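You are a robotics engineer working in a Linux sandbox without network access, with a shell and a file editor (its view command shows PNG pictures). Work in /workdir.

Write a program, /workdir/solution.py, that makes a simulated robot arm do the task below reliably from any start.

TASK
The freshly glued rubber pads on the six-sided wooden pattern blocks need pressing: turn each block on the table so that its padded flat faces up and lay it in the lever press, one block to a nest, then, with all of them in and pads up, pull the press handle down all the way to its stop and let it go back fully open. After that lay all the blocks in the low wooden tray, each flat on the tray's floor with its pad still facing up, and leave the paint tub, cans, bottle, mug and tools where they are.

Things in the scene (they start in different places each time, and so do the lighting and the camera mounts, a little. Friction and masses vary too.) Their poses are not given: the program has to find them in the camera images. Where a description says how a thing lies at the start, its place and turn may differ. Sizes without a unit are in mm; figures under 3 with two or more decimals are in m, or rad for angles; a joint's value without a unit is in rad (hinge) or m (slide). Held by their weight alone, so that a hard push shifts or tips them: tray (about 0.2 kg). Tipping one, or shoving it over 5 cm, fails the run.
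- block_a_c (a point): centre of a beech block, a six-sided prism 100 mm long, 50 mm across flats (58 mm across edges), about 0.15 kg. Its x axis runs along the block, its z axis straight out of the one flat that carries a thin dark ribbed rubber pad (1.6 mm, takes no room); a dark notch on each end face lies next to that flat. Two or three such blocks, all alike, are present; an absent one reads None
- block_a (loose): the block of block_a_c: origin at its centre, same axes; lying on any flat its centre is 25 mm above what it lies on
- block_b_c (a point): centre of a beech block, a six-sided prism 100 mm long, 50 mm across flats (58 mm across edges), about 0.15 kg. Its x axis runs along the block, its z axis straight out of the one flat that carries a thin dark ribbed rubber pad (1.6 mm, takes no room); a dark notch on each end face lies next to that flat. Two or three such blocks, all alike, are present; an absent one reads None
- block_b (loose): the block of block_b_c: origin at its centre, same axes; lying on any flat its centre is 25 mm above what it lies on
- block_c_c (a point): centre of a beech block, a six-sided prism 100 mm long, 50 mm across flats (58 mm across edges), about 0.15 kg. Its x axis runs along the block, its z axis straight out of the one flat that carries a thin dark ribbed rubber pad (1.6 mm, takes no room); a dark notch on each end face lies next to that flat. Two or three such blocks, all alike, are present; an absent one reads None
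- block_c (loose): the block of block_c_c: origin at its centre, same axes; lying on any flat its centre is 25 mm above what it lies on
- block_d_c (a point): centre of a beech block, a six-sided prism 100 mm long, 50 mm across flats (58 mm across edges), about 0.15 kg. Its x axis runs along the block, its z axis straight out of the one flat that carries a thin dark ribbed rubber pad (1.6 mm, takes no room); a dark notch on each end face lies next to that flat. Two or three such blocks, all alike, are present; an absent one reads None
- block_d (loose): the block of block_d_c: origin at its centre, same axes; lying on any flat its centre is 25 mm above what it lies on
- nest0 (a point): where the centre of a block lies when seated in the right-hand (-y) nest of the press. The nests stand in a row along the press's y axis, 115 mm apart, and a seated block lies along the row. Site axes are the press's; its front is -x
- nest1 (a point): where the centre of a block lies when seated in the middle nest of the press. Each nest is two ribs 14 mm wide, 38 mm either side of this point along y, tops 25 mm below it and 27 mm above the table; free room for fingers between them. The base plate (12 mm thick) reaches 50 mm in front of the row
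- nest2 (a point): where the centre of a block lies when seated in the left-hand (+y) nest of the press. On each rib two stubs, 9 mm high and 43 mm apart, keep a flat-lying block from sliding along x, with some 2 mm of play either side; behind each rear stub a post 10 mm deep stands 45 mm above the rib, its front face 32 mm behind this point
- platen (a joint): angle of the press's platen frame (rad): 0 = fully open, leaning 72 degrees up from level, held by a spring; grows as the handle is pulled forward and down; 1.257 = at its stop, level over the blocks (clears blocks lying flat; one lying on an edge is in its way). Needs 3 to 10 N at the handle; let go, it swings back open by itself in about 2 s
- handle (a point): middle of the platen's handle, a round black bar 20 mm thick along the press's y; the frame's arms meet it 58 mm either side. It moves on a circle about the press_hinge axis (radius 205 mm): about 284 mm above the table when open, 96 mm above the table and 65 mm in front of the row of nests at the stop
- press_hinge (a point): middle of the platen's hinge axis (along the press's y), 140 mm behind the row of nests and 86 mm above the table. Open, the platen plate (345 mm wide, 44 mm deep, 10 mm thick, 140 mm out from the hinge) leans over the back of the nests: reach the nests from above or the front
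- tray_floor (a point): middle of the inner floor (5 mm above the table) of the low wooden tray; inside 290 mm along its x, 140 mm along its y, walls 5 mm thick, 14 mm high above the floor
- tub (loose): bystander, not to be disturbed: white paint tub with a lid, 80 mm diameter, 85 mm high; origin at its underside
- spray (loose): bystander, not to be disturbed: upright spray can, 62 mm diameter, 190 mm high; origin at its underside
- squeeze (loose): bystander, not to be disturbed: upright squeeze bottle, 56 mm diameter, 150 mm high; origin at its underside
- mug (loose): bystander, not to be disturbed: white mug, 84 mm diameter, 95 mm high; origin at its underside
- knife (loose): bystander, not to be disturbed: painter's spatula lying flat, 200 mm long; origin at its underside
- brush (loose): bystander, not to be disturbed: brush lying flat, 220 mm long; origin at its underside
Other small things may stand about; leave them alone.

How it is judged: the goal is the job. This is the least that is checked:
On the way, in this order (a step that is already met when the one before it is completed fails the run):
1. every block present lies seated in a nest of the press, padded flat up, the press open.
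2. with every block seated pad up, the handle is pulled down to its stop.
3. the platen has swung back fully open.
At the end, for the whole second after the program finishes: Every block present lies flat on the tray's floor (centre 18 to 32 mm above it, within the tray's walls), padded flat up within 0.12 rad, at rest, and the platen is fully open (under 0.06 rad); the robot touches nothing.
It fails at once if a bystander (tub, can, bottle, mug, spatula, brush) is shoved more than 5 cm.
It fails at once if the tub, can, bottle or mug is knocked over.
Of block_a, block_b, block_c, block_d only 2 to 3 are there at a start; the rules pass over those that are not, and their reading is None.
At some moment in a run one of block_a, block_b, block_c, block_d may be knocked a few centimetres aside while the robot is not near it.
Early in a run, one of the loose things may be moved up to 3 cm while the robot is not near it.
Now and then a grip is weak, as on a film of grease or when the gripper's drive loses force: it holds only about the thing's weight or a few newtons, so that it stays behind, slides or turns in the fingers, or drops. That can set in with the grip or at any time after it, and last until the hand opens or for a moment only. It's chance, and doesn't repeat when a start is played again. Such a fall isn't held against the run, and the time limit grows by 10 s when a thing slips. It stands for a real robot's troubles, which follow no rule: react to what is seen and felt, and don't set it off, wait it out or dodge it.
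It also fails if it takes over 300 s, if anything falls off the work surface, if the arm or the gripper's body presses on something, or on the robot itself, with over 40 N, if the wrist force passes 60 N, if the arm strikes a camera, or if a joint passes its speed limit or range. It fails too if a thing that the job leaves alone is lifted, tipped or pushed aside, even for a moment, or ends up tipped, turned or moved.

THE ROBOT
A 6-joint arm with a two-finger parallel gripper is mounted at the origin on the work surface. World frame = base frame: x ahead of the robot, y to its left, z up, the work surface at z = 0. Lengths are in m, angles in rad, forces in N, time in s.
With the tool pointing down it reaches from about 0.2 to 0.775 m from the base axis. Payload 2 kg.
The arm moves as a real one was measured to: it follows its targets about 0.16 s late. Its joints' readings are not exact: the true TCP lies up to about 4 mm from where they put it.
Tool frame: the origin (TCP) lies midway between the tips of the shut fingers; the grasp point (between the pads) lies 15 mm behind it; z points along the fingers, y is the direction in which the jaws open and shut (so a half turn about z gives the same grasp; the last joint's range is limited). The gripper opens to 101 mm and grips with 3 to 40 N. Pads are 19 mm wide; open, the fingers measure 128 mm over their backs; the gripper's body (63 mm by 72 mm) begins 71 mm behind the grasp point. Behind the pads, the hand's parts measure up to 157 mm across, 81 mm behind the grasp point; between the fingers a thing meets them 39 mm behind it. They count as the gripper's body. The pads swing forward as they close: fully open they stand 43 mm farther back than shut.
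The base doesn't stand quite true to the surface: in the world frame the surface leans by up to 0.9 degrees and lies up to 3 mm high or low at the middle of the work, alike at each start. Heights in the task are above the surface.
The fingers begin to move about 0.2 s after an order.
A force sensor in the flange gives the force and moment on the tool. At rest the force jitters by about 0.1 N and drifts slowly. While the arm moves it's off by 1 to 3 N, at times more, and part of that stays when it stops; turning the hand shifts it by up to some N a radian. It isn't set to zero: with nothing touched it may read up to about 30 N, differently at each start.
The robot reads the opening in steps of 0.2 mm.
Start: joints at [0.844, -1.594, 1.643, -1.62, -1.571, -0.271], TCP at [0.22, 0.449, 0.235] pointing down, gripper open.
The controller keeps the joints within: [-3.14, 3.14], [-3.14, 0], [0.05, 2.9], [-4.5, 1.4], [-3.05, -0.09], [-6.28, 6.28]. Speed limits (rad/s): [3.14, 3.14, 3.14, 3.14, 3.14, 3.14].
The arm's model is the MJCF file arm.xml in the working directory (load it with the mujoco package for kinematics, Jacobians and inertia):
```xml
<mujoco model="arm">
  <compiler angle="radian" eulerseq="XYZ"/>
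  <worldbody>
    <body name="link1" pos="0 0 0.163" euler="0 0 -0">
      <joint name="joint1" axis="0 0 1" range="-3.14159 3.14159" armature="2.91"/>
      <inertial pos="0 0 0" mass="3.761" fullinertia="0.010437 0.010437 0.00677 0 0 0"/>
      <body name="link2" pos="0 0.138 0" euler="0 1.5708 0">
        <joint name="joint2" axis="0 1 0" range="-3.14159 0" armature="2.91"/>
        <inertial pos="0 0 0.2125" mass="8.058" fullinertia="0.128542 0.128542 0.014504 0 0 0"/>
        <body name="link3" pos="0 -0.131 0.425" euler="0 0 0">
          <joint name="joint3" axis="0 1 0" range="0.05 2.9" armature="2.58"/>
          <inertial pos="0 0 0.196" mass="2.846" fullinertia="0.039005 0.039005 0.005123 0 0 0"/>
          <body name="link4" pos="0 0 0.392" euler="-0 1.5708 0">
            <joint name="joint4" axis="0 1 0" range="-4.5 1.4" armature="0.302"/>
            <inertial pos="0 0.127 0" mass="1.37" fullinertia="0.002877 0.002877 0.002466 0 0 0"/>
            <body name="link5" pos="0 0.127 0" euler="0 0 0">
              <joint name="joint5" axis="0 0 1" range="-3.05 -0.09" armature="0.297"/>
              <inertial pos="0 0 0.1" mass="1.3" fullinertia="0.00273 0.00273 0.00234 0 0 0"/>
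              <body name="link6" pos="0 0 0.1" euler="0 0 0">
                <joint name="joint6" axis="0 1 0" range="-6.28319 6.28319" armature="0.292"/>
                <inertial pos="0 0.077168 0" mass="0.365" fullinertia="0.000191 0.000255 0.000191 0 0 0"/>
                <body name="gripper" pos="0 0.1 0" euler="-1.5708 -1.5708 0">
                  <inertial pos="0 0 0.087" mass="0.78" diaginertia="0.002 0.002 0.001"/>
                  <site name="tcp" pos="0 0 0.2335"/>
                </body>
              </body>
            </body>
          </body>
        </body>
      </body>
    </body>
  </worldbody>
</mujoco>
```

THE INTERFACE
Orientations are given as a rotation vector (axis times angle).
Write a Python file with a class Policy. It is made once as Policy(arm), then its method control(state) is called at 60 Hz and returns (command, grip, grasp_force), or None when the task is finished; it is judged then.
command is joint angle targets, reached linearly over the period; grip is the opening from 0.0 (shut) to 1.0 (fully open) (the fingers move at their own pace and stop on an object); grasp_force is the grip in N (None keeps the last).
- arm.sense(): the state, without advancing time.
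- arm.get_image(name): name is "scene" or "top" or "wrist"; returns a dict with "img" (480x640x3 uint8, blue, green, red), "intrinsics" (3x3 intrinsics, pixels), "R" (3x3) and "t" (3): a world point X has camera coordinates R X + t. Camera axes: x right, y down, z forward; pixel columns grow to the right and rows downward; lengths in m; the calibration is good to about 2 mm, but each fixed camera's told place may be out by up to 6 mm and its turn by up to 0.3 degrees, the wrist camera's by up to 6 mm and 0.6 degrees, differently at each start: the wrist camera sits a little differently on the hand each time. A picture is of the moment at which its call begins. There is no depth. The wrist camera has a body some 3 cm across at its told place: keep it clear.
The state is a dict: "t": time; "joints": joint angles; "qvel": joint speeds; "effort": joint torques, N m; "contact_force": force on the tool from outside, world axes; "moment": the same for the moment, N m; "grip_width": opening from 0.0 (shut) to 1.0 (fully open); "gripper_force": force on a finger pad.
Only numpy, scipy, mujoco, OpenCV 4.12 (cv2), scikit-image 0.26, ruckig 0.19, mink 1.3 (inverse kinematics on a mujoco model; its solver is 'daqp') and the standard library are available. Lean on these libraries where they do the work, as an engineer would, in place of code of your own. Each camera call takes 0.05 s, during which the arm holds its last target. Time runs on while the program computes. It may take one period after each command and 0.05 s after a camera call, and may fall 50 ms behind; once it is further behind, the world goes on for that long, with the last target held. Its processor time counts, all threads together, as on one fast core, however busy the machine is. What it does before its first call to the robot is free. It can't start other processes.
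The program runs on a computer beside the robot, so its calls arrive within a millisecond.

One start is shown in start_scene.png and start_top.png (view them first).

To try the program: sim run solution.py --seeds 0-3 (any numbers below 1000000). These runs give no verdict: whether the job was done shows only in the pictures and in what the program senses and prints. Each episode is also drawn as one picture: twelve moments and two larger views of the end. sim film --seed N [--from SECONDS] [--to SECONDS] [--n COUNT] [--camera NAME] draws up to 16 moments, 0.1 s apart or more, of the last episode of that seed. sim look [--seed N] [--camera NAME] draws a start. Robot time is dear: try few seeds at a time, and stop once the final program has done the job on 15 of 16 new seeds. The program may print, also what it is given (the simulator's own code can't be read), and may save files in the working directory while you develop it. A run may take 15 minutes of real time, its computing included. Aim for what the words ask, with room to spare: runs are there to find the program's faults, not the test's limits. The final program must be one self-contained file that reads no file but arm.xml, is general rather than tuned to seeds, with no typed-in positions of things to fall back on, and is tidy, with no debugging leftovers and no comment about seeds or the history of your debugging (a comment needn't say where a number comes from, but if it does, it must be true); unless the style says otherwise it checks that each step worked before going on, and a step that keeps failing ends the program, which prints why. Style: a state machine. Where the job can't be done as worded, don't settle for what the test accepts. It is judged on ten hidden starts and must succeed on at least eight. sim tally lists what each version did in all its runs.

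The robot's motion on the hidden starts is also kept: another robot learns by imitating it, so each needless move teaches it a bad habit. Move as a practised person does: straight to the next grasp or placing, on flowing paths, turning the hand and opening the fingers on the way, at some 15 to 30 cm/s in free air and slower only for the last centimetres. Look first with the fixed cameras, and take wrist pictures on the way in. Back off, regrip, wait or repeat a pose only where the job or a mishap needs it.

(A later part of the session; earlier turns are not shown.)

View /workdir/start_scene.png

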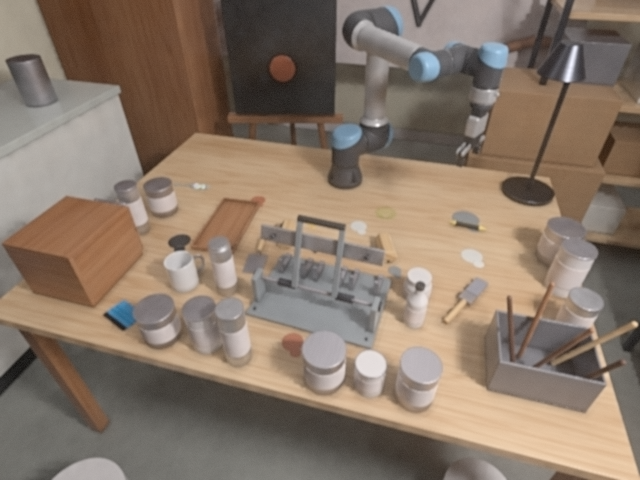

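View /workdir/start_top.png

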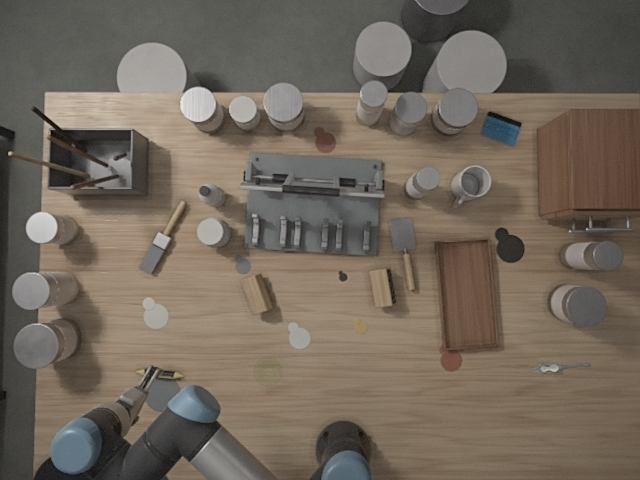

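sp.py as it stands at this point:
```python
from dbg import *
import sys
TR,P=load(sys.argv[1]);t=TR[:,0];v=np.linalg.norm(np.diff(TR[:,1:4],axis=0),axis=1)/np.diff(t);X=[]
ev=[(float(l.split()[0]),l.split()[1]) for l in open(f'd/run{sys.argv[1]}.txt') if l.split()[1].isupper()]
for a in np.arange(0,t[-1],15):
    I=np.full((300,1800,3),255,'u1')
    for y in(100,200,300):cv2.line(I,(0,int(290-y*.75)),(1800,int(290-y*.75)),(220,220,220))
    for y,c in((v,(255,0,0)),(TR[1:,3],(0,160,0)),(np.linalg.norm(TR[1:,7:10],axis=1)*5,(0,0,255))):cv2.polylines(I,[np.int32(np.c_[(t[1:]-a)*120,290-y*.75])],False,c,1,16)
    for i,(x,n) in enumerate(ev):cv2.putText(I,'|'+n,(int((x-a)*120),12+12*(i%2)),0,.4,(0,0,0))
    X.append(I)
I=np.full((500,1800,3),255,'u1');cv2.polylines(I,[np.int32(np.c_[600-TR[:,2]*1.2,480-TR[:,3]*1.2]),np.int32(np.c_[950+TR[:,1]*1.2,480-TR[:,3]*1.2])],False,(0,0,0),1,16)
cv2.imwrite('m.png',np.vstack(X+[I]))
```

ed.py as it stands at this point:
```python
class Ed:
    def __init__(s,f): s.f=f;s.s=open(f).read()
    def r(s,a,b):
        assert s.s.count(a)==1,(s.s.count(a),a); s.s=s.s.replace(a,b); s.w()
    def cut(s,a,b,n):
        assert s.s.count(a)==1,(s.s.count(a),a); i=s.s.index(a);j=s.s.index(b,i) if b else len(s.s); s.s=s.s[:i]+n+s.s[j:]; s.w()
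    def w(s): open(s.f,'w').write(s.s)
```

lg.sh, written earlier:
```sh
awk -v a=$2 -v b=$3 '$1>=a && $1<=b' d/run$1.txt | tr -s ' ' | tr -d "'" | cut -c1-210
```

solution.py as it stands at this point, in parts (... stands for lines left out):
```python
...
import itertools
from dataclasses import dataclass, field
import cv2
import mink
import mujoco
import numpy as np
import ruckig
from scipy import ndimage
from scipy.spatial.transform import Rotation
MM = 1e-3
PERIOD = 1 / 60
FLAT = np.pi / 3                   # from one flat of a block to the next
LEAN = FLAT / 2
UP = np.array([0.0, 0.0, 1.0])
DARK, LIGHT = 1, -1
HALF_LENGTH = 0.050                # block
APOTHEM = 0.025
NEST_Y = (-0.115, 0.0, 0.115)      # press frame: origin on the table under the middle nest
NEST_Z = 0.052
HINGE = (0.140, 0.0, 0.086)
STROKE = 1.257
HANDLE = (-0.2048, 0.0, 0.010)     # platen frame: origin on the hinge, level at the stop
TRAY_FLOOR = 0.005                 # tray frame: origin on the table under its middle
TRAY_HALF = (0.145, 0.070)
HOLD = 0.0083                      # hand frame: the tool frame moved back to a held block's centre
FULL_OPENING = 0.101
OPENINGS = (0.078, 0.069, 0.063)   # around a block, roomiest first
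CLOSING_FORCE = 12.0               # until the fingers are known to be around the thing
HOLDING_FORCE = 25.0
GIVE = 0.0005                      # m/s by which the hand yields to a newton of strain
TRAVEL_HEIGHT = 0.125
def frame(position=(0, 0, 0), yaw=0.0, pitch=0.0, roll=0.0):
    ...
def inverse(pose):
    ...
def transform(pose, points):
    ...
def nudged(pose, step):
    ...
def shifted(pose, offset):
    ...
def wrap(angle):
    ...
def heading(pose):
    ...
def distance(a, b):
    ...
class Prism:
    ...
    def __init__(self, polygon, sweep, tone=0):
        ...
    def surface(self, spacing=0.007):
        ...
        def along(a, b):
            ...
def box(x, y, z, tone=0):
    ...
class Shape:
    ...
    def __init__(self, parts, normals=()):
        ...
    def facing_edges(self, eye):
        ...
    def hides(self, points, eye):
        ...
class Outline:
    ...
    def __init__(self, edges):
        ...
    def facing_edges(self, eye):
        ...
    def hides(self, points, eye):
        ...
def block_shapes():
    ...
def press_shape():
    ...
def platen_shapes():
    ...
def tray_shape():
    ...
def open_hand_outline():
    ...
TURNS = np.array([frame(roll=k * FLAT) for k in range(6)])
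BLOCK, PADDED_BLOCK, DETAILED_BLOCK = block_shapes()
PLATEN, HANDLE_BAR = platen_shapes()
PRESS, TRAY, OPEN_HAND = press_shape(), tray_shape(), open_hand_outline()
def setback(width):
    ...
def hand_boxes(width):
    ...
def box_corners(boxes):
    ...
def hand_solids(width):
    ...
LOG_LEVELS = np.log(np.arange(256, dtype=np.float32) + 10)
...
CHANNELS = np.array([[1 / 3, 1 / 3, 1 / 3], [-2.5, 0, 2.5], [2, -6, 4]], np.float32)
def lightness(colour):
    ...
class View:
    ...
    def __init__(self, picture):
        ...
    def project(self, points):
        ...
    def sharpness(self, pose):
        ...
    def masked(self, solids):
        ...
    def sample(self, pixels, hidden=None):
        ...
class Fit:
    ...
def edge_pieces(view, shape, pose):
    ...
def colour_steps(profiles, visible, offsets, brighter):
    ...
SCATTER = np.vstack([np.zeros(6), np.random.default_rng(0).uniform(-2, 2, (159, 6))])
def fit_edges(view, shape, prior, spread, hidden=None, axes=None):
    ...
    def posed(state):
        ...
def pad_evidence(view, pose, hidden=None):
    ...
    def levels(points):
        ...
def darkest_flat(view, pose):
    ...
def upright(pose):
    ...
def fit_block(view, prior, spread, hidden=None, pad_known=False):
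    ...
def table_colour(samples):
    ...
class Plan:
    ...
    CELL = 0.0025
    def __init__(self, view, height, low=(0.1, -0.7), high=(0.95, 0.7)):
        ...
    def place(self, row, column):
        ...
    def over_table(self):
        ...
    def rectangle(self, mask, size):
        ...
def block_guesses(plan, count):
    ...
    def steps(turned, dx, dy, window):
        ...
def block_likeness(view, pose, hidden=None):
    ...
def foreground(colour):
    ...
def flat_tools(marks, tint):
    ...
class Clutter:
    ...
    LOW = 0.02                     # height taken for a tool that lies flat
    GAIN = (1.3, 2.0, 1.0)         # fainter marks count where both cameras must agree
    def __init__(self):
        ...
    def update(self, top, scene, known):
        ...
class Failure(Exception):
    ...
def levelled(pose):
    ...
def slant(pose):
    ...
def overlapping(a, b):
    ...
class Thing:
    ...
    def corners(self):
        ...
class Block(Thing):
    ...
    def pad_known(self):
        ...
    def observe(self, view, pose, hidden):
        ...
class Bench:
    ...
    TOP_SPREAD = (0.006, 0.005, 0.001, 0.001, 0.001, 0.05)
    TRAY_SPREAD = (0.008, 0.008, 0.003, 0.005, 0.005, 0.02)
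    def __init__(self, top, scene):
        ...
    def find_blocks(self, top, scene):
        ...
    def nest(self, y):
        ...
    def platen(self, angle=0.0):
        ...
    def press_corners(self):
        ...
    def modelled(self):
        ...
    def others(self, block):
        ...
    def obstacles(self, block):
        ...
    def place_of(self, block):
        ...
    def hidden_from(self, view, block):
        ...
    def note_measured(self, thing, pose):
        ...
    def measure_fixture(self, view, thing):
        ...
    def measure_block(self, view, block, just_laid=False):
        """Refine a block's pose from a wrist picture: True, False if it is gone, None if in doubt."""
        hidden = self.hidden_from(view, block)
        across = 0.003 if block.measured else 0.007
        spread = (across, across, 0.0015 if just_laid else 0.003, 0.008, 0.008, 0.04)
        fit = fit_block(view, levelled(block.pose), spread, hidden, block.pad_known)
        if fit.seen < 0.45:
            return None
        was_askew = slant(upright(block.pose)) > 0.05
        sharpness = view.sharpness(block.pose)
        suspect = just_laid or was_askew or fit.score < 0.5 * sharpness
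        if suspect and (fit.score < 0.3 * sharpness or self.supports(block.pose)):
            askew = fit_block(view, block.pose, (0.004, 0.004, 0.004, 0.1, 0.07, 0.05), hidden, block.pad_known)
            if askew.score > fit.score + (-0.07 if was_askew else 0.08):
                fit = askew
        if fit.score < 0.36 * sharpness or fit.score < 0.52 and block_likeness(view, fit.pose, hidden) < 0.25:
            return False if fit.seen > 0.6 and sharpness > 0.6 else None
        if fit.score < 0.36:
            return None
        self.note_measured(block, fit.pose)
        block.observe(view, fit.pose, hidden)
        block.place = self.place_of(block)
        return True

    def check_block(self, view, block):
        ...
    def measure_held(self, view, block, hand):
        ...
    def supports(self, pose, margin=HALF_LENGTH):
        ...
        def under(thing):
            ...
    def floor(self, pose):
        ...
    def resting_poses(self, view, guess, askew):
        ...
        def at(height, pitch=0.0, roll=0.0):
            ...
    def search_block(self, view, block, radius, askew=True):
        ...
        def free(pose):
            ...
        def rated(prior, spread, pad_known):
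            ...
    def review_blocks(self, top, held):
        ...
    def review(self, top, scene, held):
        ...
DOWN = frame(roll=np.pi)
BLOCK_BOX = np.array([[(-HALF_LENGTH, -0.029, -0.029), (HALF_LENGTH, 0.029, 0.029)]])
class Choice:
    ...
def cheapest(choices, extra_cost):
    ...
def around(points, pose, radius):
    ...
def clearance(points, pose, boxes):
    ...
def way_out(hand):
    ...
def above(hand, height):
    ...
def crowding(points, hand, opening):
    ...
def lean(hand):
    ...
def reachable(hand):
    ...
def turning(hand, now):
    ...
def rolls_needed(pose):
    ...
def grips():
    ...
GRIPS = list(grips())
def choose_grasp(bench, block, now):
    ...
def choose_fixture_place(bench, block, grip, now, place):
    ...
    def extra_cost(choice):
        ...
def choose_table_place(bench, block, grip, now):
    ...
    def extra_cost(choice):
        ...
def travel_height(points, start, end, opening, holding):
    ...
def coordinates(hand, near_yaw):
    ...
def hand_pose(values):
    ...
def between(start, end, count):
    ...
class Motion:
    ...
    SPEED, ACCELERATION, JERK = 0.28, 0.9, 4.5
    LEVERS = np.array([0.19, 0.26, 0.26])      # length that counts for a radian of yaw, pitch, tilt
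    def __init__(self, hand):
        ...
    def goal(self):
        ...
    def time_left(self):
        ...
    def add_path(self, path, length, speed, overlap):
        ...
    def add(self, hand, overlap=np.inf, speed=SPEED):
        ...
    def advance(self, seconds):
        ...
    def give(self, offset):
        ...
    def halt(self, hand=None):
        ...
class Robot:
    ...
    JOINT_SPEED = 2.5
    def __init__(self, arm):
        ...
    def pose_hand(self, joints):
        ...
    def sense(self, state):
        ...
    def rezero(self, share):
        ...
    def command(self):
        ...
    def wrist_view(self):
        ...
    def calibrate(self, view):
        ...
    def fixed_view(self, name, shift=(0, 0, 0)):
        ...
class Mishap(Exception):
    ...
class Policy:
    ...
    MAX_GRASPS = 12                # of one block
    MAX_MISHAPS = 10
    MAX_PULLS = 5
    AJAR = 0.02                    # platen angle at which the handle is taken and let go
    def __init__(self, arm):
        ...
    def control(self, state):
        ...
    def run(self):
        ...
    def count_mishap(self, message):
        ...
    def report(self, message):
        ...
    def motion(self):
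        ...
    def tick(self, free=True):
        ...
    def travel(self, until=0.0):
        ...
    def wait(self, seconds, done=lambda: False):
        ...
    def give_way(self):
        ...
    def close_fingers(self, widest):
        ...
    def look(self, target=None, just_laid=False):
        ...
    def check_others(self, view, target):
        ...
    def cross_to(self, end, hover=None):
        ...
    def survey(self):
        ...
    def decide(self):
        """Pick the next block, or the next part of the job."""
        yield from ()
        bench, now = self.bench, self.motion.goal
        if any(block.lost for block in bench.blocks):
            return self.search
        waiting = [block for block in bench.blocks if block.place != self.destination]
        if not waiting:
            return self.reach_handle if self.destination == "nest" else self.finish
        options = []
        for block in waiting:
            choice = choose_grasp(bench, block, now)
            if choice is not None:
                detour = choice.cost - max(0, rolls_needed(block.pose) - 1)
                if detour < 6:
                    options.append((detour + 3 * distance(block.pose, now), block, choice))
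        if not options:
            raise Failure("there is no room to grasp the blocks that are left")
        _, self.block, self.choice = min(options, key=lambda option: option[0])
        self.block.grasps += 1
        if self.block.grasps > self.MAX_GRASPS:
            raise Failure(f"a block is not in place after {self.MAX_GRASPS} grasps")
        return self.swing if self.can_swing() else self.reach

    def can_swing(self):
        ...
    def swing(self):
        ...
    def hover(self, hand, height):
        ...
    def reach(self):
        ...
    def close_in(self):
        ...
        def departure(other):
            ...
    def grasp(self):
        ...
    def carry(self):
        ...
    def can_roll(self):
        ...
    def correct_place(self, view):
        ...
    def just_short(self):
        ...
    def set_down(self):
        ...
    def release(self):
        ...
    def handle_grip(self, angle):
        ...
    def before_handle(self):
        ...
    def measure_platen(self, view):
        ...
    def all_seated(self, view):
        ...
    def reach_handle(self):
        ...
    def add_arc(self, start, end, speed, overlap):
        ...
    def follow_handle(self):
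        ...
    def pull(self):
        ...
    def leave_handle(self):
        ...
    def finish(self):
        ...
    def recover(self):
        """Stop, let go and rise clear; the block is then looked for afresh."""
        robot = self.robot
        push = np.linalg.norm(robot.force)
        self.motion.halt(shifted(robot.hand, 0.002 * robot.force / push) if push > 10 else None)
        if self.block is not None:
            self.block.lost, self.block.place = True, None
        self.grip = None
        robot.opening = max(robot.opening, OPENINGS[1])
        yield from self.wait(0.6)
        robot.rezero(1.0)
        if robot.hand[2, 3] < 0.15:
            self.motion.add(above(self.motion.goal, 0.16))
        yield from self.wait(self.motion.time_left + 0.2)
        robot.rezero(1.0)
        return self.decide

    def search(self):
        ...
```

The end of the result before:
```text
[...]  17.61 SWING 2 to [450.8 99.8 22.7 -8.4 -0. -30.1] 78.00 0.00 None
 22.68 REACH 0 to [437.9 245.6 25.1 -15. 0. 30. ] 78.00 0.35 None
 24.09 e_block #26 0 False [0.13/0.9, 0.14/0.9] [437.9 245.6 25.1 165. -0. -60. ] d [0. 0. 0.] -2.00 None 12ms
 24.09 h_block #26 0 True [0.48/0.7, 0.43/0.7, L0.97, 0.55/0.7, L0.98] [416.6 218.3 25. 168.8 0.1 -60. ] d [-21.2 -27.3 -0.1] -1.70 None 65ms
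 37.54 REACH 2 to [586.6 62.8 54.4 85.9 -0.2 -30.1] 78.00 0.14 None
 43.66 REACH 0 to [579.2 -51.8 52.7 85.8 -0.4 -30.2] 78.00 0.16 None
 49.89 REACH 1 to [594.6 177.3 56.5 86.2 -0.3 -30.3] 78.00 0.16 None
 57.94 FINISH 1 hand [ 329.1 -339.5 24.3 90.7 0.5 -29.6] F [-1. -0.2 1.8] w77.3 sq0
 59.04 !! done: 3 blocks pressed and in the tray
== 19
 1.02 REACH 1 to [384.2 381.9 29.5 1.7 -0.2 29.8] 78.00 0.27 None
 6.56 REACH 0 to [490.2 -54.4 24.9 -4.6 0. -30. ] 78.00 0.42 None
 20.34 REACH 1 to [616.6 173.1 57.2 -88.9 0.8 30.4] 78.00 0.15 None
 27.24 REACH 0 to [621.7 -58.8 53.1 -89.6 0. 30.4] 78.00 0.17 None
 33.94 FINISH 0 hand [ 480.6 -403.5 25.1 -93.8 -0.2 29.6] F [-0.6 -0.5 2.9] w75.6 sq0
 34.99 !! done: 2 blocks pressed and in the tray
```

```bash
cd /workdir && sh lg.sh 15 22 32; sh lg.sh 12 20 27; sh lg.sh 12 3 7; python3 sp.py 15
```

View /workdir/m.png

```text
 22.42 RELEASE 1 hand [592.5 37.3 55.5 85.6 -0.2 -31. ] F [-3.2 -1.3 7. ] w49.5 sq26
 22.77 e_block #29 1 True [0.64/0.7, 0.64/0.7] [592.6 36.9 54.7 85.8 -0.3 -0. ] d [-0.6 -0.2 -0.1] -2.00 nest 16ms
 22.85 REACH 0 hand [592.6 37.3 56. 85.6 -0.2 -31. ] F [-0.3 0.3 2. ] w77.3 sq0 to [ 414.3 -108.4 25. 17.9 0. 30. ] 78.00 1.30 None
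 24.13 e_block #31 0 True [0.44/0.5, L0.98] [ 412.7 -108.7 22.3 16.1 -0. 120. ] d [-1.5 -0.3 -2.7] 0.00 None 8ms
 24.78 e_block #33 0 True [0.49/1.0, 0.48/1.0, L0.88] [ 411.2 -108.2 19.9 17.4 -0.1 -120.1] d [-1.5 0.6 -2.4] -1.50 None 15ms
 25.95 e_block #34 0 True [0.44/1.0, L0.90] [ 411.9 -109.4 17.7 16.6 0.3 -120.1] d [ 0.7 -1.2 -2.2] -2.00 None 11ms
 26.32 GRASP 0 hand [ 411.3 -107.8 22.7 16.8 0.2 -30. ] F [ 0.4 -0. 0.2] w78.1 sq0
 26.85 CARRY 0 hand [ 412.9 -109.8 19.8 16.6 0.1 -30.3] F [ 4.8 -3.8 7.2] w49.7 sq24
 26.85 SET_DOWN 0 hand [ 412.9 -109.8 19.8 16.6 0.1 -30.3] F [ 4.8 -3.8 7.2] w49.7 sq24 to [ 412.9 -109.8 18.9 16.6 -0.1 30. ] 78.00 1.00 None
 28.88 RELEASE 0 hand [ 413.1 -110.3 19. 16.6 -0.1 30. ] F [1.6 1.8 6. ] w49.5 sq25
 29.23 e_block #37 0 True [0.55/0.7] [ 411.4 -109.3 16.3 16.4 -0.2 -60.1] d [-0.7 0.6 -1.5] -2.00 None 8ms
 29.32 SWING 0 hand [ 413.1 -110.4 19.5 16.6 -0.1 30. ] F [-0.1 -0.1 1.8] w77.3 sq0 to [ 411.4 -109.3 16.3 16.4 -0.2 -30.1] 78.00 0.01 None
 30.47 e_block #38 0 True [0.58/0.7] [ 414.5 -113.5 23.2 16.1 -0.3 -59.9] d [ 3.1 -4.2 6.9] -2.00 None 12ms
 30.88 GRASP 0 hand [ 413.6 -112.1 21. 16.2 -0.2 -29.4] F [ 0.3 -0.1 0.3] w78.1 sq0
 31.40 CARRY 0 hand [ 414.7 -113.9 23.8 16.1 -0.3 -30. ] F [-2.6 0.2 6.7] w49.5 sq23
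 20.50 RELEASE 1 hand [587.2 117.8 56.1 91. -0.3 -31.1] F [-6.1 -0.7 10.8] w49.5 sq26
 20.85 e_block #23 1 True [0.68/0.7, 0.68/0.7] [587.2 117.8 55.9 91.2 -0.7 -0.3] d [-0.7 0. 0.4] -2.00 nest 20ms
 20.92 REACH 0 hand [587.2 117.8 56.6 91. -0.3 -31.1] F [-0.5 0.1 1.5] w75.6 sq0 to [432.4 111. 24.9 36.6 -0.3 30.1] 78.00 0.27 None
 22.15 e_block #24 0 False [0.12/0.7, 0.11/0.7] [432.4 111. 24.9 36.6 -0.3 60.1] d [0. 0. 0.] -1.50 None 16ms
 22.15 h_block #24 0 True [0.57/0.9, 0.55/1.0, L0.95, 0.55/1.0, L0.95, 0.28/0.8, 0.13/0.7, 0.33/0.7] [483.9 118. 20.8 38.1 -0.1 79.1] d [51.6 7. -4.1] -0.15 None 303ms
 22.58 e_block #25 0 True [0.56/1.0, 0.56/1.0] [485.3 116.5 25.5 37.6 -0.3 60. ] d [ 1.3 -1.5 4.7] -1.65 None 16ms
 23.42 e_block #26 0 True [0.56/1.0] [485.1 116.9 27. 37.9 -0.6 60. ] d [-0.2 0.4 1.5] -2.00 None 12ms
 24.63 GRASP 0 hand [485.6 116.3 29.5 37.9 -0.6 30. ] F [ 0.1 0.3 -0.1] w78.1 sq0
 25.15 CARRY 0 hand [485.2 116.9 27.2 37.9 -0.6 30. ] F [-1. -1.1 3.4] w49.5 sq25
 26.52 re_held #29 0 True [0.68/0.6] [532.3 49.4 143.2 62.2 -1.7 32.4] d [ 0.1 0. -0.4] -2.00 None 9ms
 26.52 fixture #29 F True [0.45/0.4] [591. 3.7 -0.6 1.4 -1. 0.8] d [-1.6 0.1 -0.9] 12ms
 3.28 CARRY 1 hand [385.6 403.9 29.9 9.9 -0.6 29.8] F [-1.5 0.4 5.3] w49.5 sq24
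 3.28 SET_DOWN 1 hand [385.6 403.9 29.9 9.9 -0.6 29.8] F [-1.5 0.4 5.3] w49.5 sq24 to [385.7 403.7 29.6 9.9 -0. -30. ] 78.00 2.00 None
 4.08 !! the block slipped out of the fingers
 4.08 RECOVER 1 hand [385.3 403.7 42.7 9.9 -0.1 12.1] F [-0.4 2.9 3.6] w47.4 sq4
 5.83 SEARCH 1 hand [385.8 400.7 159.6 9.9 -0.3 3.1] F [-0.1 -0.5 0.3] w69.1 sq0
 5.83 h_block #7 1 True [0.61/1.0, L0.91, 0.34/1.0] [ 385.1 406.1 26.3 9.6 -0.1 -179.6] d [ -0.1 2.5 -16.3] -0.20 None 84ms
 5.83 REACH 1 hand [385.8 400.7 159.6 9.9 -0.3 3.1] F [0. 0. 0.] w69.1 sq0 to [385.1 406.1 26.3 9.6 -0.1 30.4] 78.00 2.00 None
 5.95 e_block #8 1 True [0.61/1.0] [ 385.5 406.2 26.8 9.7 -0.2 -179.7] d [0.4 0.1 0.5] -0.20 None 12ms
 6.15 e_block #9 1 True [0.59/1.0, 0.56/1.0] [ 384.7 406.2 26.7 9.6 -0. -179.8] d [-0.8 -0. -0.1] -0.84 None 12ms
```

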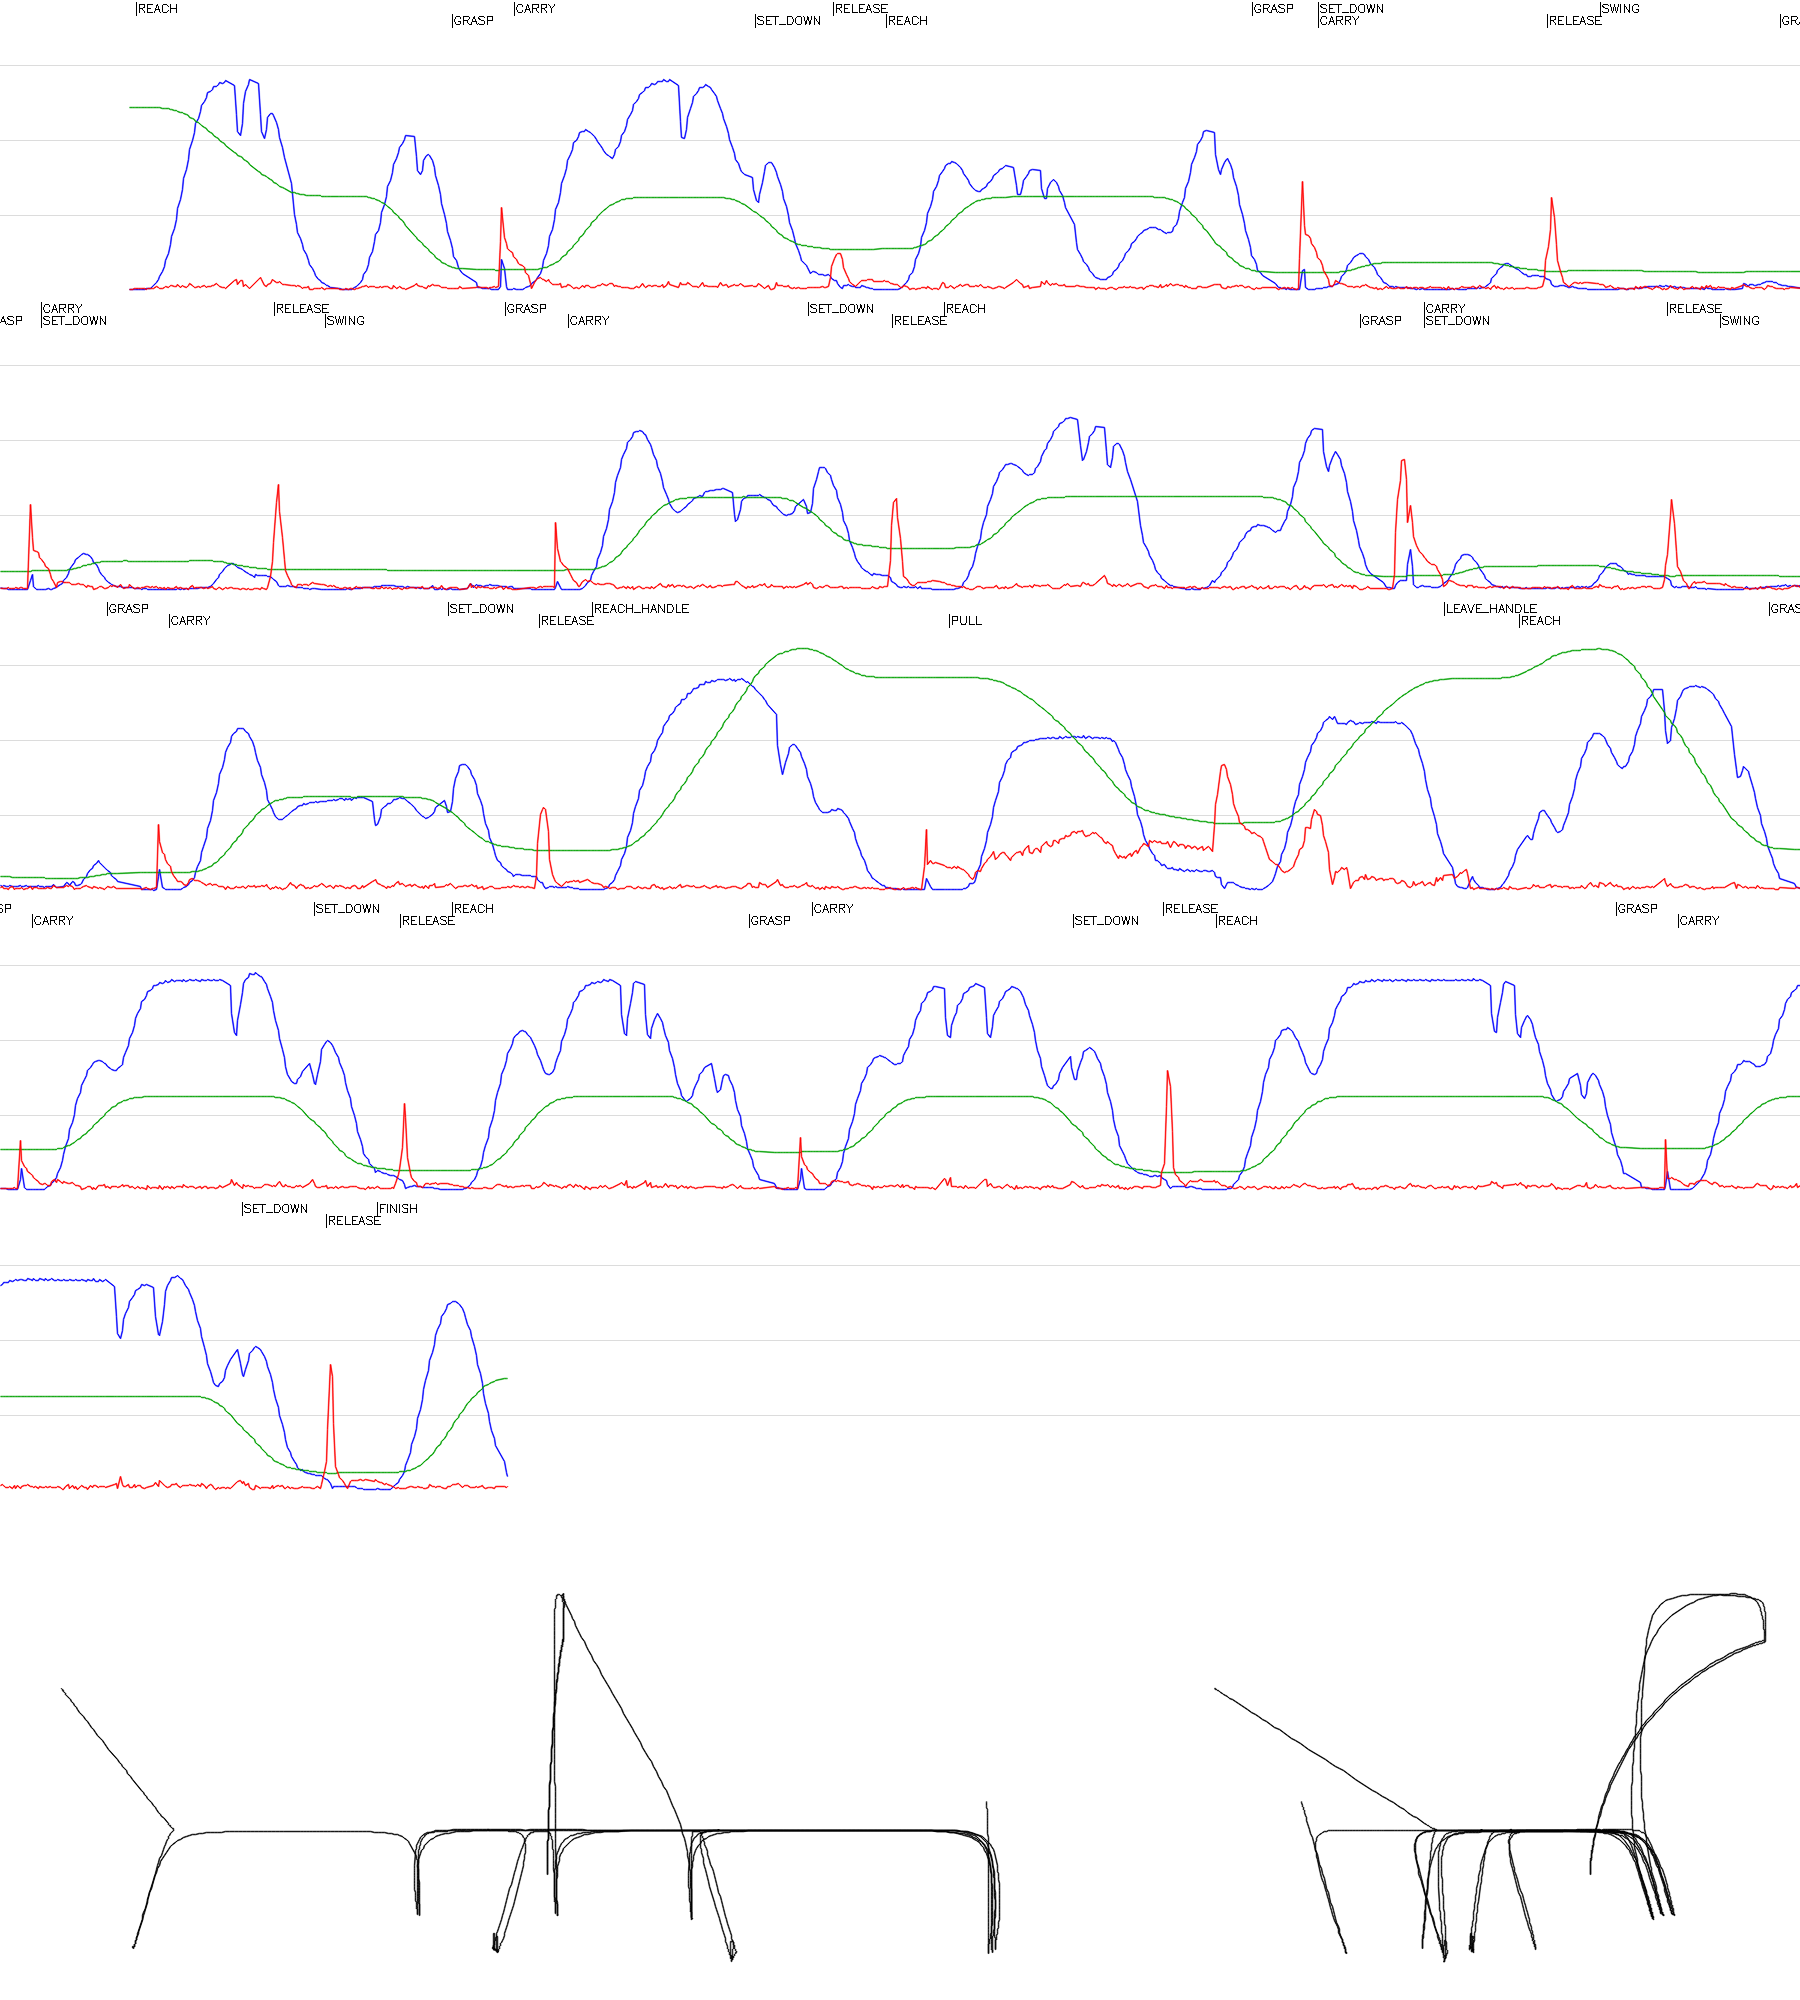

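```bash
cd /workdir && cat > e7.py <<'E'
from ed import Ed
e=Ed('p3.py')
e.r('''        fit = fit_block(view, levelled(block.pose), spread, hidden, block.pad_known)
''','''        # One picture tells little of the height, so successive fits must not sink into the table.
        prior = shifted(levelled(block.pose), 0.6 * max(0.0, APOTHEM - block.pose[2, 3]) * UP)
        fit = fit_block(view, prior, spread, hidden, block.pad_known)
''')
e.r('''        yield from ()
''','''        yield from ()              # deciding takes no period
''')
e.r('''        if robot.hand[2, 3] < 0.15:
            self.motion.add(above(self.motion.goal, 0.16))''','''        if robot.hand[2, 3] < TRAVEL_HEIGHT + 0.01:
            self.motion.add(above(self.motion.goal, min(robot.hand[2, 3] + 0.085, 0.16)))''')
E
python3 e7.py; cat p1.py p2.py p3.py > solution.py; python3 - <<'E'
import ast,re,collections
s=open('solution.py').read();t=ast.parse(s);c=collections.Counter(re.findall(r'\w+',s))
for n in ast.walk(t):
    if isinstance(n,(ast.FunctionDef,ast.ClassDef)) and c[n.name]<2:print('unused',n.name)
    if isinstance(n,ast.Name) and c[n.id]<2 and isinstance(n.ctx,ast.Store):print('unused',n.id)
    if isinstance(n,ast.Attribute) and isinstance(n.ctx,ast.Store) and s.count('.'+n.attr)<2:print('attr',n.attr)
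    if isinstance(n,ast.FunctionDef):
        st={x.id for x in ast.walk(n) if isinstance(x,ast.Name) and isinstance(x.ctx,ast.Store)}|{a.arg for a in n.args.args};ld={x.id for x in ast.walk(n) if isinstance(x,ast.Name) and isinstance(x.ctx,ast.Load)}
        if st-ld-{'_','self'}:print(n.name,st-ld)
print(len(s.split('\n')),max(map(len,s.split('\n'))))
E
grep -n -i "seed\|debug\|TODO" solution.py; sim run solution.py --seeds 100-103
```

```text
unused Policy
facing_edges {'eye'}
hides {'self', 'eye'}
unused control
attr target_position
attr max_velocity
attr max_acceleration
attr max_jerk
attr squeeze
1802 119
seed 100: ran (2.18 s, 0.78 s of it while the program computed)
  peaks (forces smoothed over 0.04 s; joint_speed as a share of its limit): {'wrist_N': 0.02, 'joint_speed': 0.0}
  printed:
    0.0 s: giving up: the top camera shows fewer than two blocks
seed 101: ran (26.33 s, 5.97 s of it while the program computed)
  peaks (forces smoothed over 0.04 s; joint_speed as a share of its limit): {'wrist_N': 16.54, 'joint_speed': 0.5}
  printed:
    16.0 s: a block is not where it was
    23.4 s: giving up: a block cannot be found
seed 102: ran (63.25 s, 1.02 s of it while the program computed)
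  peaks (forces smoothed over 0.04 s; joint_speed as a share of its limit): {'wrist_N': 30.41, 'joint_speed': 0.71}
  printed:
    9.9 s: the hand met something
    62.0 s: done: 3 blocks pressed and in the tray
seed 103: ran (59.52 s, 1.2 s of it while the program computed)
  peaks (forces smoothed over 0.04 s; joint_speed as a share of its limit): {'wrist_N': 33.34, 'joint_speed': 0.66}
  printed:
    29.7 s: a block has left its nest
    58.2 s: done: 2 blocks pressed and in the tray
seed 101 drawn, picture: /workdir/pics/film_49_101.png
seed 102 drawn, picture: /workdir/pics/film_49_102.png
seed 103 drawn, picture: /workdir/pics/film_49_103.png
4 run
```

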